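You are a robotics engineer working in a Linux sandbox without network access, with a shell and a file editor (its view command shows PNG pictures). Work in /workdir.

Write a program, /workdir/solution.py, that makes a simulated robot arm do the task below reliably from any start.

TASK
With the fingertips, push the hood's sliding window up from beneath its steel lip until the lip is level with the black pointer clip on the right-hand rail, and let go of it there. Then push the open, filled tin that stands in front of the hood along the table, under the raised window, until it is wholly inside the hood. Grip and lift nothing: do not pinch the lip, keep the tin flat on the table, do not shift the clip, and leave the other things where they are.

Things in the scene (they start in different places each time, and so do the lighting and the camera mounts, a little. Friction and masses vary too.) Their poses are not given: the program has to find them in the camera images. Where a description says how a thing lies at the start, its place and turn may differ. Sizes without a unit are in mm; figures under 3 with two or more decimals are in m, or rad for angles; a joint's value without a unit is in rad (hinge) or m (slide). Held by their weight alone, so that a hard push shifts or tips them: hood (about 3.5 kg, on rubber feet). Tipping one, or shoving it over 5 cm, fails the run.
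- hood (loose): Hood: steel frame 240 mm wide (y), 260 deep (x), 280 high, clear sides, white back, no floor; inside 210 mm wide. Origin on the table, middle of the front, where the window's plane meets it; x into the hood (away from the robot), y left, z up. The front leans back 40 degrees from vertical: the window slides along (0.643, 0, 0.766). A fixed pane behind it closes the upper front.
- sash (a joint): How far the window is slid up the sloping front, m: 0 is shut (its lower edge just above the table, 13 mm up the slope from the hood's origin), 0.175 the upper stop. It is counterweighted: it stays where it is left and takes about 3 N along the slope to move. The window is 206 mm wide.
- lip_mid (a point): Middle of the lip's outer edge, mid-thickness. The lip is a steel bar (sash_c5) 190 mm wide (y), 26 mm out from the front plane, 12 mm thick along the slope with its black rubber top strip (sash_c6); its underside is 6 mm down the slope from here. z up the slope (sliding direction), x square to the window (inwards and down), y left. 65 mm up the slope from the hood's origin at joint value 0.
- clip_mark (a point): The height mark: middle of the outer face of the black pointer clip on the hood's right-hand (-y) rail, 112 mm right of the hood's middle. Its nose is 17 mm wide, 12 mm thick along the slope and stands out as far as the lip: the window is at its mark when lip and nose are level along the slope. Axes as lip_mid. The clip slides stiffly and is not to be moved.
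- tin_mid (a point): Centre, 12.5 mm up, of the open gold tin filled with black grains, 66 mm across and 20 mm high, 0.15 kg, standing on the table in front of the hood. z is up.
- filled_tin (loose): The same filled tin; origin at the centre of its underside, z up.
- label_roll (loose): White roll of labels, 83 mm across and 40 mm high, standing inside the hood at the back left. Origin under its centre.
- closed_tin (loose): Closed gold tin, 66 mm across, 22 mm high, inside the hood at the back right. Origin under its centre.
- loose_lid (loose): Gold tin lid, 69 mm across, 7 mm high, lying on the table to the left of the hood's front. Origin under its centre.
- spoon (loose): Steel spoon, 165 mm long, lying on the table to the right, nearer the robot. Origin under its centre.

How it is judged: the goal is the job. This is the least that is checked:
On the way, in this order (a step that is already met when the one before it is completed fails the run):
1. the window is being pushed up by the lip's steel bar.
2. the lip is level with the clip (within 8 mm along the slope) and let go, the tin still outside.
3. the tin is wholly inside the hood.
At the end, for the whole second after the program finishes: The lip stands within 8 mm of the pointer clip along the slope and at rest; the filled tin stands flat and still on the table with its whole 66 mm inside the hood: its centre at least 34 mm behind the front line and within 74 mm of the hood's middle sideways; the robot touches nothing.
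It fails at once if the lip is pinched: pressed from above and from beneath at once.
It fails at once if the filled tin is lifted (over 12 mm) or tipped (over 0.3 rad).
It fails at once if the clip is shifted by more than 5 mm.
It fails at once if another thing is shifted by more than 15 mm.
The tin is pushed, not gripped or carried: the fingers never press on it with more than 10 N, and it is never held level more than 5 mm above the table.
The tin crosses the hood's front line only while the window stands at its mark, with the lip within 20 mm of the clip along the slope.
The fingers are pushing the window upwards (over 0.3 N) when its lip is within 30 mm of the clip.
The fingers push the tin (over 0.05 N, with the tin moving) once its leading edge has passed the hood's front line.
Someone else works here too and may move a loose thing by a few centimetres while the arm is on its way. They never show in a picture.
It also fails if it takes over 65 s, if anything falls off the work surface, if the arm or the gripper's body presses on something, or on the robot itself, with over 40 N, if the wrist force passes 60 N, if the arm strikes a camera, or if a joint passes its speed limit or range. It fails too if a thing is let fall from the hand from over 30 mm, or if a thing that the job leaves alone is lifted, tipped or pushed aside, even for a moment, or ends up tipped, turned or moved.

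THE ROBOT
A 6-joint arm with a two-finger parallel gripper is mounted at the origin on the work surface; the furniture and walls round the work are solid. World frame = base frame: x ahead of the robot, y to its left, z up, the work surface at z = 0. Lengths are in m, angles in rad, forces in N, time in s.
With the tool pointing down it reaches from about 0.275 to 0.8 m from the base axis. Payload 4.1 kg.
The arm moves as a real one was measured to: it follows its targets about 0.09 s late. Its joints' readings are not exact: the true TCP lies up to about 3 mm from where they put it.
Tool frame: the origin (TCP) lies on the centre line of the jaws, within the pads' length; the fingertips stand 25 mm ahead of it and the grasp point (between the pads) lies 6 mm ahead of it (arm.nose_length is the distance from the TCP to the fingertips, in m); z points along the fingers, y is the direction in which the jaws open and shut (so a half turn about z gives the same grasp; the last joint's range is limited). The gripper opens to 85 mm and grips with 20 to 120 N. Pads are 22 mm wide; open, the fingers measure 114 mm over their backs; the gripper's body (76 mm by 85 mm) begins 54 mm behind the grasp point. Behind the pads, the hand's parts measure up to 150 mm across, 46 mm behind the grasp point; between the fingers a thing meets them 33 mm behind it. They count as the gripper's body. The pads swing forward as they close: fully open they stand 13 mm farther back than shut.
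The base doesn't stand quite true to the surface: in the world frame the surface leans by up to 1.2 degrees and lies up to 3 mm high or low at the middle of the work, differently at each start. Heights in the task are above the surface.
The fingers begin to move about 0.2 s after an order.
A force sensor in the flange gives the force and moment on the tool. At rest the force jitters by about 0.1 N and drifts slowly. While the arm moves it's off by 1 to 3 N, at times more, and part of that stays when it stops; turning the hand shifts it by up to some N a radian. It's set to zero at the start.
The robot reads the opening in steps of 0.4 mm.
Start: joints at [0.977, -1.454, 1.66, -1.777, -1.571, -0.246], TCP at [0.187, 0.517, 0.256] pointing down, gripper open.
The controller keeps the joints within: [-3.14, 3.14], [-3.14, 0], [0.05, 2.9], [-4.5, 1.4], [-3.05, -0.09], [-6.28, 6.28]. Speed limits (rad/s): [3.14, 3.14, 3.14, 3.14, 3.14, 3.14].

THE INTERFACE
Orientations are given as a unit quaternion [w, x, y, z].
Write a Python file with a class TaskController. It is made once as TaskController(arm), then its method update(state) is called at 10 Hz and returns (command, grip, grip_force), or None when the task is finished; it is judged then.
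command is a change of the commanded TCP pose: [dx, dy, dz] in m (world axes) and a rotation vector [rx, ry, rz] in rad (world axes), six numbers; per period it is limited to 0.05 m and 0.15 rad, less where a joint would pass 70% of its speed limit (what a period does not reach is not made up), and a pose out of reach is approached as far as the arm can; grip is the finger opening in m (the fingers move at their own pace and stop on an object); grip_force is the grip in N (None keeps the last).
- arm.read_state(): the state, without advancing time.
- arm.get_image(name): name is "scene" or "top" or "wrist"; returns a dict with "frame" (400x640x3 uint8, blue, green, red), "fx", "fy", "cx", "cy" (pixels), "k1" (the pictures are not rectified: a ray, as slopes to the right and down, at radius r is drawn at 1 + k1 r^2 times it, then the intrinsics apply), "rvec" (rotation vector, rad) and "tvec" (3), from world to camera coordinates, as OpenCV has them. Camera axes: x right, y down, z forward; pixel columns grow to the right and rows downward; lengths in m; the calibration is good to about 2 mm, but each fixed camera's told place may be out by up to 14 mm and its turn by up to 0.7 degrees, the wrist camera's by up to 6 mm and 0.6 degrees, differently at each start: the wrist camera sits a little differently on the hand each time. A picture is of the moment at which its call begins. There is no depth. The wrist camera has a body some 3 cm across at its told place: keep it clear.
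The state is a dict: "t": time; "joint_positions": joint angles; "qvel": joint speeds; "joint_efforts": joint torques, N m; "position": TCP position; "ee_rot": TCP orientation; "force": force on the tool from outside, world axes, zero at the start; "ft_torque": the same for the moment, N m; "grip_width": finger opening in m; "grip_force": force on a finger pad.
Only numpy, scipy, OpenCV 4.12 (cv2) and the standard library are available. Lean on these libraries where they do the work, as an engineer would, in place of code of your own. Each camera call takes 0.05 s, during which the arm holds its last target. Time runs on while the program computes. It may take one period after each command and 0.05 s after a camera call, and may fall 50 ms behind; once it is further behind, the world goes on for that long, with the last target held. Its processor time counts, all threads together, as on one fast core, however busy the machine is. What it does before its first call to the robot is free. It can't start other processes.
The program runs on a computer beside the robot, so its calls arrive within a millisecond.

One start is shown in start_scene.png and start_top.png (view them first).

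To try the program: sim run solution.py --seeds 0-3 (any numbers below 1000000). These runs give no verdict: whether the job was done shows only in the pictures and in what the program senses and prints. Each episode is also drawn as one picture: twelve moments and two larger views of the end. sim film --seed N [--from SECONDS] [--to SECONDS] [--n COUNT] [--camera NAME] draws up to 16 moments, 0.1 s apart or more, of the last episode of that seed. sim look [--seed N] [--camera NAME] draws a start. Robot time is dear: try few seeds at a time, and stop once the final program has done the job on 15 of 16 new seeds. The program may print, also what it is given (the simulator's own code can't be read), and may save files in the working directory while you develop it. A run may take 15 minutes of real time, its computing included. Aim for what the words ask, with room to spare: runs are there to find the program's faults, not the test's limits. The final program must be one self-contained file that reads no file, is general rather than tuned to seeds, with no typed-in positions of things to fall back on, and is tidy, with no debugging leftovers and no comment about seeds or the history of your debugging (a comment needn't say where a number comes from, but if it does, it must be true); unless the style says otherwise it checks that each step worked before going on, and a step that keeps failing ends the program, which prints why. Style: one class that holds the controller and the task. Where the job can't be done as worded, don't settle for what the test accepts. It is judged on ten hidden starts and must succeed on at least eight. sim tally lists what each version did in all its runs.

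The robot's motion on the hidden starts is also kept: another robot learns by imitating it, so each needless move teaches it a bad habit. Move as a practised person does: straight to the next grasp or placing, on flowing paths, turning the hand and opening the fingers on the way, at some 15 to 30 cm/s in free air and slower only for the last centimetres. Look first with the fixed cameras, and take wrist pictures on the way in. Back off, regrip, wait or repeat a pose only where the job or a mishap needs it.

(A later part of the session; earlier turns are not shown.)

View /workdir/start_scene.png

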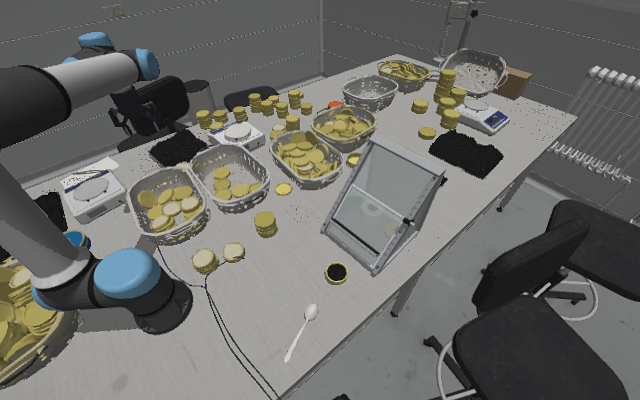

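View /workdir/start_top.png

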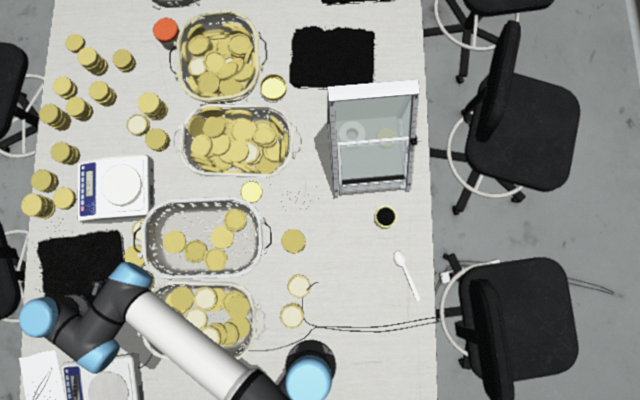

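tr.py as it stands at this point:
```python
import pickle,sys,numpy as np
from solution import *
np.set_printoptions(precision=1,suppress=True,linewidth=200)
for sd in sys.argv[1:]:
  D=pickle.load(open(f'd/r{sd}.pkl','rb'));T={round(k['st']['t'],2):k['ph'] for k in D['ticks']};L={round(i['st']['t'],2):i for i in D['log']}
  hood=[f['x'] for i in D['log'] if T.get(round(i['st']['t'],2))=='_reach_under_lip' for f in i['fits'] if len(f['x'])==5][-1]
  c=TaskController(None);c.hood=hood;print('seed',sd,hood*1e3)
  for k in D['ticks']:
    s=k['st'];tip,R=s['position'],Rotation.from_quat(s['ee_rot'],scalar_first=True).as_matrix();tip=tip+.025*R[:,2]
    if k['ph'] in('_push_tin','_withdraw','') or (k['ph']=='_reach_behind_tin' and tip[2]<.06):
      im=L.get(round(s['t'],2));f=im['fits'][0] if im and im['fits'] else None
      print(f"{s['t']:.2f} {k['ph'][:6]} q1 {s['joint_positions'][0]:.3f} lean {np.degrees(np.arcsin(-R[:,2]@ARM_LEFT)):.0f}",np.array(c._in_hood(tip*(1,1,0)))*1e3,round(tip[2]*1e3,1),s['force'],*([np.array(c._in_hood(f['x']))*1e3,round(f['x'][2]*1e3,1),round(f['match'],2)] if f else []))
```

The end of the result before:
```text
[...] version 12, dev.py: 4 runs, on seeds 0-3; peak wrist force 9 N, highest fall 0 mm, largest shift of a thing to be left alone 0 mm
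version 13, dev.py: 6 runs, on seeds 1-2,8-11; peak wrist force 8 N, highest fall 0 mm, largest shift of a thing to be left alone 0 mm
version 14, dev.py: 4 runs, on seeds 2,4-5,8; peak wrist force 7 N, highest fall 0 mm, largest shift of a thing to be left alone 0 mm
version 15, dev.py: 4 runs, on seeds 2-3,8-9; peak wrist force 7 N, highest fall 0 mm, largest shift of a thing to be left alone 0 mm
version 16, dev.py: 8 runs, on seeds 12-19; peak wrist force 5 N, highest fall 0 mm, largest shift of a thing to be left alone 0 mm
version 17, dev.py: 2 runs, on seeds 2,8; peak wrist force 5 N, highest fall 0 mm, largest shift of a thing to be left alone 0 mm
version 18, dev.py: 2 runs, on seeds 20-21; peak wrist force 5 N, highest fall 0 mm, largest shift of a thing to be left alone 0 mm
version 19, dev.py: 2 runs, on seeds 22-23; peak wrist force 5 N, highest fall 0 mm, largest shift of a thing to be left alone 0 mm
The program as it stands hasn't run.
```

```bash
cd /workdir && python3 tr.py 21 23 2 12; sed -n 283,362p solution.py
```

```text
seed 21 [ 587.9 -121.6   81.7 -113.6    0.1]
6.80 _reach q1 -0.197 lean 36 [-125.4  -17. ] 55.6 [-1.2 -2.9  2. ] [-80.8 -40.8] 1.4 0.9
6.95 _reach q1 -0.214 lean 39 [-131.2  -30.5] 41.1 [-1.5 -1.9  1.9]
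7.05 _reach q1 -0.228 lean 40 [-131.4  -38.8] 31.7 [-0.7 -2.9  0.9]
7.15 _reach q1 -0.240 lean 40 [-130.   -45.4] 24.0 [-0.8 -2.7  1. ]
7.25 _push_ q1 -0.249 lean 40 [-128.5  -48.9] 19.7 [-1.2 -2.7  1.1]
7.35 _push_ q1 -0.251 lean 40 [-126.8  -49.7] 18.6 [-1.7 -3.2  1.4]
7.45 _push_ q1 -0.251 lean 40 [-123.1  -49.8] 18.5 [-1.6 -3.3  1.1]
7.55 _push_ q1 -0.251 lean 40 [-119.1  -49.8] 18.6 [-1.7 -3.   1.5]
7.65 _push_ q1 -0.250 lean 40 [-113.9  -49.6] 18.5 [-2.5 -2.8  1.5] [-75.2 -40.7] 2.0 0.8
7.80 _push_ q1 -0.250 lean 40 [-104.8  -49.4] 18.6 [-2.9 -2.7  1.4]
7.90 _push_ q1 -0.250 lean 39 [-95.6 -49.2] 18.8 [-2.  -2.6  1.2] [-57.9 -41.4] 2.3 0.82
8.05 _push_ q1 -0.250 lean 39 [-84.9 -49.4] 18.8 [-2.8 -3.   1.2]
8.15 _push_ q1 -0.251 lean 39 [-75.5 -50.6] 18.8 [-1.6 -2.6  0.8] [-38.5 -43.8] 2.3 0.82
8.30 _push_ q1 -0.250 lean 39 [-64.6 -51.9] 18.8 [-2.5 -2.3  2. ]
8.40 _push_ q1 -0.251 lean 39 [-54.9 -55.2] 18.8 [-1.7 -2.9  2. ] [-18.5 -48. ] 2.3 0.81
8.55 _push_ q1 -0.251 lean 40 [-43.3 -59. ] 18.8 [-2.9 -2.2  2.4]
8.65 _push_ q1 -0.251 lean 40 [-33.  -61.7] 18.7 [-2.3 -3.   1.2] [  3.7 -52.3] 2.1 0.78
8.80 _push_ q1 -0.251 lean 40 [-20.8 -64.6] 18.7 [-3.3 -2.8  1.8]
8.90 _push_ q1 -0.251 lean 41 [-10.1 -66.7] 18.7 [-2.3 -3.   2. ] [ 26.1 -54.9] 2.1 0.76
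9.05 _push_ q1 -0.251 lean 41 [  2.2 -69.3] 18.7 [-3.  -2.9  2. ]
9.15 _withd q1 -0.251 lean 41 [ 12.  -71.5] 18.8 [-1.3 -2.2  2.1] [ 46.8 -56.3] 2.1 0.69
9.30 _withd q1 -0.251 lean 42 [ 17.5 -73.8] 18.9 [-0.8 -3.3  1.8]
9.40 _withd q1 -0.251 lean 42 [ 12.5 -73.3] 19.3 [-0.4 -3.3  1.1]
9.50 _withd q1 -0.250 lean 42 [  3.3 -71.2] 21.1 [-0.1 -3.3  1.6]
9.60 _withd q1 -0.243 lean 42 [ -8.5 -66.6] 25.2 [-0.4 -3.8  0.8]
9.70 _withd q1 -0.233 lean 42 [-19.  -60.7] 30.7 [-0.4 -2.7  1.1]
9.80 _withd q1 -0.224 lean 42 [-25.8 -55.8] 35.1 [-1.8 -2.9  1.2]
9.90  q1 -0.219 lean 42 [-29.1 -53.1] 37.6 [-0.9 -3.1  1.2] [ 51.7 -56.5] 2.1 0.85
seed 23 [ 520.3 -210.4   84.5 -119.7   -2.7]
7.30 _reach q1 -0.309 lean 62 [-115.4  -35.4] 50.9 [-9.6 -2.8  3.7] [-82.  -34.4] 0.0 0.52
7.45 _reach q1 -0.324 lean 62 [-123.6  -39.9] 39.6 [-9.2 -1.4  3.4]
7.55 _reach q1 -0.338 lean 62 [-127.6  -45.1] 30.9 [-9.7 -1.8  2.9]
7.65 _reach q1 -0.354 lean 62 [-129.4  -51. ] 23.7 [-8.7 -2.   3. ]
7.75 _push_ q1 -0.365 lean 62 [-130.1  -55.5] 19.0 [-10.1  -1.7   3.3]
7.85 _push_ q1 -0.368 lean 62 [-129.1  -57.1] 17.1 [-11.3  -2.2   3.9]
7.95 _push_ q1 -0.364 lean 62 [-125.6  -56.2] 16.9 [-10.9  -1.8   3.8]
8.05 _push_ q1 -0.359 lean 62 [-121.8  -54.9] 17.0 [-10.7  -2.2   3.4]
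8.15 _push_ q1 -0.351 lean 62 [-116.9  -53.3] 16.9 [-11.5  -2.3   4.1] [-66.2 -33.5] 0.0 0.58
8.30 _push_ q1 -0.342 lean 62 [-107.7  -51.6] 16.9 [-12.3  -1.2   3.8]
8.40 _push_ q1 -0.338 lean 62 [-97.4 -52.2] 16.9 [-10.8  -2.1   3.6] [-46.6 -33.2] 0.0 0.57
8.55 _push_ q1 -0.332 lean 62 [-85.4 -52.2] 16.9 [-12.3  -1.7   3.8]
8.65 _push_ q1 -0.327 lean 62 [-73.8 -52.6] 16.9 [-10.9  -1.6   3.6] [-22.8 -33.3] 0.0 0.57
8.80 _push_ q1 -0.321 lean 62 [-60.  -52.5] 16.8 [-12.4  -2.5   3.6]
8.90 _push_ q1 -0.317 lean 62 [-46.9 -51.8] 16.8 [-10.   -2.1   2.9] [  4.2 -33.2] 0.0 0.57
9.05 _push_ q1 -0.319 lean 60 [-32.  -50.7] 16.6 [-11.2  -2.    1.9]
9.15 _push_ q1 -0.327 lean 57 [-19.2 -49.7] 16.4 [-10.3  -2.3   1.6] [ 30.2 -32.1] 0.0 0.56
9.30 _push_ q1 -0.341 lean 54 [ -4.2 -48.6] 16.5 [-10.9  -3.2   2.1]
9.40 _withd q1 -0.352 lean 51 [  8.3 -48.1] 16.6 [-10.9  -3.3   1.6] [ 55.8 -29.8] 0.0 0.58
9.55 _withd q1 -0.358 lean 50 [ 17.  -48.2] 17.1 [-9.8 -3.3  1.8]
9.65 _withd q1 -0.355 lean 50 [ 12.3 -47.5] 17.5 [-9.6 -3.6  1.7]
9.75 _withd q1 -0.345 lean 52 [  3.2 -45. ] 19.4 [-9.  -3.6  2.2]
9.85 _withd q1 -0.324 lean 54 [ -7.9 -39.6] 23.3 [-9.4 -3.6  1.7]
9.95 _withd q1 -0.301 lean 56 [-17.2 -32.7] 28.3 [-10.5  -2.7   1.9]
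10.05  q1 -0.284 lean 57 [-22.7 -27.3] 32.4 [-9.9 -3.4  2. ] [ 64.  -27.8] 0.0 0.84
seed 2 [ 495.  -179.9   73.3  110.9   -2.2]
7.10 _reach q1 -0.188 lean 61 [-113.1   19.6] 58.3 [-2.9  2.1  0.4] [-82.2  -5.2] 0.0 0.74
7.25 _reach q1 -0.216 lean 62 [-121.7   11. ] 46.8 [-3.3  2.1  0.8]
7.35 _reach q1 -0.241 lean 62 [-127.     2.7] 37.2 [-3.8  2.5 -0.3] [-82.3  -4.9] 0.0 0.71
7.50 _reach q1 -0.270 lean 62 [-131.5   -7. ] 26.8 [-2.7  2.3 -0.1]
7.60 _reach q1 -0.287 lean 62 [-133.3  -13.1] 21.1 [-2.6  1.7 -0.1]
7.70 _push_ q1 -0.297 lean 62 [-134.2  -16.7] 17.6 [-2.9  1.8 -1.1]
7.80 _push_ q1 -0.297 lean 62 [-133.2  -17.4] 16.9 [-3.6  1.9 -0.5]
7.90 _push_ q1 -0.293 lean 62 [-129.6  -17.1] 16.9 [-4.   1.3 -0.7]
8.00 _push_ q1 -0.287 lean 62 [-125.7  -16.6] 16.9 [-3.7  1.4 -0.1]
8.10 _push_ q1 -0.281 lean 62 [-120.5  -16. ] 16.9 [-4.   1.2  0.7] [-73.9  -4.1] 0.0 0.57
8.25 _push_ q1 -0.269 lean 62 [-111.5  -15. ] 16.9 [-4.9  1.6 -0. ]
8.35 _push_ q1 -0.259 lean 62 [-102.3  -14.1] 16.9 [-4.1  1.7  0.2] [-55.6  -2.4] 0.0 0.58
8.50 _push_ q1 -0.250 lean 61 [-91.4 -13.1] 16.9 [-4.   0.8 -0.8]
8.60 _push_ q1 -0.248 lean 60 [-82.3 -12.3] 16.8 [-3.4  1.4 -1.1] [-36.1  -0.7] 0.0 0.58
8.75 _push_ q1 -0.247 lean 59 [-71.6 -11.7] 16.9 [-3.8  1.3 -0.9]
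8.85 _push_ q1 -0.247 lean 57 [-62.3 -11.4] 16.9 [-4.5  1.4  0. ] [-19.1   0.6] 0.0 0.56
9.00 _push_ q1 -0.247 lean 56 [-51.4 -11. ] 16.8 [-4.9  1.4 -1. ]
9.10 _push_ q1 -0.247 lean 54 [-42.2 -10.5] 16.8 [-4.   1.3 -0.9] [-0.9  0.5] 0.0 0.57
9.25 _push_ q1 -0.247 lean 53 [-31.3 -10.5] 16.9 [-4.2  1.9 -1.5]
9.35 _push_ q1 -0.248 lean 52 [-21.7 -11.8] 16.9 [-3.4  1.7 -0.5] [18.8 -1.7] 0.0 0.59
9.50 _push_ q1 -0.248 lean 51 [-10.4 -13.4] 16.9 [-4.7  1.3 -1.3]
9.60 _push_ q1 -0.250 lean 50 [ -0.3 -16.2] 16.9 [-3.5  0.8 -1.5] [40.  -4.6] 0.0 0.57
9.75 _withd q1 -0.255 lean 50 [  9.6 -19.7] 16.9 [-3.9  1.6 -1. ]
9.85 _withd q1 -0.261 lean 49 [ 12.1 -22.3] 17.0 [-2.9  1.4 -0.9]
9.95 _withd q1 -0.261 lean 50 [  7.4 -22.2] 17.6 [-2.6  0.9 -0.8]
10.05 _withd q1 -0.255 lean 51 [ -1.4 -19.3] 19.5 [-2.   1.2 -0.8]
10.15 _withd q1 -0.251 lean 51 [-11.6 -13.4] 23.7 [-3.1  1.1 -1.7]
10.25 _withd q1 -0.249 lean 50 [-19.3  -6.4] 29.2 [-3.3  0.3 -0.8]
10.35  q1 -0.245 lean 49 [-23.4  -1.4] 33.3 [-3.4  1.3 -0.9] [51.  -6.5] -0.0 0.8
seed 12 [ 601.1 -120.9   83.1   53.9    2.8]
6.70 _reach q1 -0.222 lean 28 [-142.7   38.8] 45.0 [1.5 1.7 1.5]
6.80 _reach q1 -0.233 lean 28 [-141.7   32.3] 33.1 [2.3 1.9 0.3]
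6.90 _reach q1 -0.243 lean 29 [-139.5   27.3] 24.0 [2.2 1.8 0.1]
7.00 _push_ q1 -0.250 lean 29 [-137.8   24.3] 18.9 [2.5 1.4 0. ]
7.10 _push_ q1 -0.251 lean 29 [-136.1   23.5] 17.5 [1.7 1.3 0.3]
7.20 _push_ q1 -0.251 lean 28 [-132.3   23.2] 17.4 [1.4 1.  0.4]
7.30 _push_ q1 -0.250 lean 28 [-128.3   23.1] 17.4 [1.4 0.8 0.1]
7.40 _push_ q1 -0.250 lean 28 [-123.1   22.9] 17.3 [1.  0.9 0.9] [-87.2  25.7] 2.4 0.89
7.55 _push_ q1 -0.249 lean 27 [-114.    22.5] 17.3 [1.2 1.1 0.3]
7.65 _push_ q1 -0.249 lean 27 [-104.9   21.9] 17.3 [0.8 0.9 0.7] [-68.9  24.8] 2.5 0.9
7.80 _push_ q1 -0.249 lean 26 [-94.1  21.2] 17.3 [0.3 1.9 0.9]
7.90 _push_ q1 -0.249 lean 26 [-84.9  19.8] 17.3 [1.2 0.8 0.3] [-49.   23.7] 2.7 0.9
8.05 _push_ q1 -0.249 lean 25 [-74.2  18.6] 17.3 [-0.1  1.2  0.3]
8.15 _push_ q1 -0.249 lean 25 [-65.   17.3] 17.3 [0.3 0.9 0.2] [-29.3  23.2] 2.9 0.88
8.30 _push_ q1 -0.249 lean 25 [-54.3  17. ] 17.3 [0.1 0.5 0.2]
8.40 _push_ q1 -0.248 lean 24 [-44.9  17.5] 17.4 [0.9 0.8 0.8] [-9.7 24.1] 3.3 0.87
8.55 _push_ q1 -0.248 lean 23 [-34.1  18.6] 17.4 [-0.1  1.3  0.5]
8.65 _push_ q1 -0.247 lean 22 [-24.7  19.6] 17.4 [1.1 0.8 0.3] [10.3 25.7] 3.6 0.88
8.80 _push_ q1 -0.247 lean 21 [-13.9  21.3] 17.3 [0.4 0.9 0.4]
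8.90 _push_ q1 -0.247 lean 20 [-4.3 23.5] 17.2 [0.6 0.7 1. ] [31.  28.3] 3.8 0.92
9.05 _push_ q1 -0.247 lean 19 [ 6.3 26.2] 17.1 [0.7 1.1 1.4]
9.15 _withd q1 -0.247 lean 18 [12.5 29.5] 16.9 [ 2.   0.3 -0.1] [48.7 33.1] 3.9 0.91
9.30 _withd q1 -0.248 lean 17 [13.8 32.7] 16.8 [ 2.5  1.2 -0.2]
9.40 _withd q1 -0.250 lean 17 [ 8.6 33.2] 17.4 [ 2.7  1.1 -0.4]
9.50 _withd q1 -0.251 lean 17 [-0.6 34.4] 20.1 [3.2 1.5 0.1]
9.60 _withd q1 -0.251 lean 17 [-12.   36.9] 26.1 [ 2.8  1.3 -0.5]
9.70 _withd q1 -0.251 lean 17 [-21.8  40. ] 33.8 [ 2.5  0.9 -0.7]
9.80 _withd q1 -0.251 lean 17 [-28.   42.5] 40.1 [ 2.2  1.3 -0.4]
9.90  q1 -0.251 lean 17 [-30.6  43.8] 43.5 [ 1.9  0.9 -0.1] [51.2 35.3] 3.6 0.81
            for name in ("gold", "dark", "free"))
        radius = np.hypot(*np.ogrid[-rim:rim + 1, -rim:rim + 1]) * cell

        def average(values, inner, outer):
            ring = ((inner <= radius) & (radius <= outer)).astype(np.float32)
            total, seen = (cv2.matchTemplate(image, ring, cv2.TM_CCORR)
                           for image in (values * free, free))
            return total / np.maximum(seen, 0.25 * ring.sum())

        score = (average(np.clip((gold - 0.1) / 0.25, 0, 1), 0.029, 0.032)
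                 * average((dark > 0.6) & (gold < 0.15), 0, 0.022))
        _, best, _, place = cv2.minMaxLoc(score)
        return near + np.r_[np.array(place) + rim - half, 0] * cell if best > 0.5 else None

    def _find_tin_before_hood(self, view):
        near = (self.hood[:3] + self._axes(self.hood) @ (-0.13, 0, 0)) * (1, 1, 0)
        return self._find_tin(view, near, 0.15)

    def _find_all(self, view):
        """First fix of the lip, the clip and the tin from a fixed camera."""
        self.hood = self.lip = self._find_lip(view, LIP_HEIGHT)
        if self.lip is None:
            return False
        self.rise, self.tin = self._find_clip(view), self._find_tin_before_hood(view)
        return self.rise is not None and self.tin is not None

    def _recheck_tin(self):
        """Take the scene camera's word for the tin if someone has clearly moved it."""
        tin = self._find_tin_before_hood(self._view("scene"))
        if tin is not None and np.linalg.norm((tin - self.tin)[:2]) > 0.025:
            self.tin[:2] = tin[:2]

    def _watch_both(self, view):
        self._watch_tin(view)
        return self._watch_lip(view)

    def _watch_lip(self, view, pushing=False):
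        """Update the lip, and its distance from the clip, from a wrist picture."""
        slope = self._axes(self.lip) @ SLOPE
        lip, doubt = self.lip * (1, 1, 1, 1, 0), (0.003, 0.003, 0.003, 0.01, 0.008)
        if pushing:
            lip[:3] += slope * max(0, (view["tip"] - self._under_lip(view["hand"])) @ slope)
        else:
            rough = self._find_lip(view, lip[2])
            if rough is not None and 0.008 < np.linalg.norm(rough[:2] - lip[:2]) < 0.1:
                lip, doubt = rough, (0.015, 0.015, 0.005, 0.04, 0.008)
        lip, match = self._fit(view, "dark", lambda x: [self._hood_box(x, STRIP_BOX)],
                               lip, doubt, (12, 6, 3, 2))
        if match < (0.6 if pushing else 0.75):
            return False
        if pushing:
            self.rise -= (lip - self.lip)[:3] @ slope
        else:
            self.hood = lip
        self.lip = lip
        clip, match = self._fit(
            view, "dark",
            lambda x: [self._hood_box(lip, NOSE_BOX, x @ np.array([SLOPE, LEFT, OUTWARD]))],
            np.array([self.rise, CLIP_SIDE, 0]), (0.003, 0.002, 0.002), (8, 4, 2))
        if match > 0.45:
            self.rise = clip[0]
        return True

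    def _watch_tin(self, view, pushing=False):
        """Update the tin from a wrist picture; its height only from a near and open view."""
        rough = self._find_tin(view, self.tin, 0.06)
        if rough is None and not pushing:
            return False
        tin, match = self._fit(view, "gold", self._tin_shape,
                                  self.tin if rough is None else rough,
                                  (0.003, 0.003, 1e-5), (8, 4, 2))
        if match < 0.25:
            return False
        if match > 0.7 and np.linalg.norm(tin - view["at"]) < 0.28:
            free, match = self._fit(view, "gold", self._tin_shape, tin,
                                       (0.005, 0.005, 0.002), (3, 2))
            if match > 0.8:
                tin = (tin + free) / 2
        self.tin = tin
        return True
```

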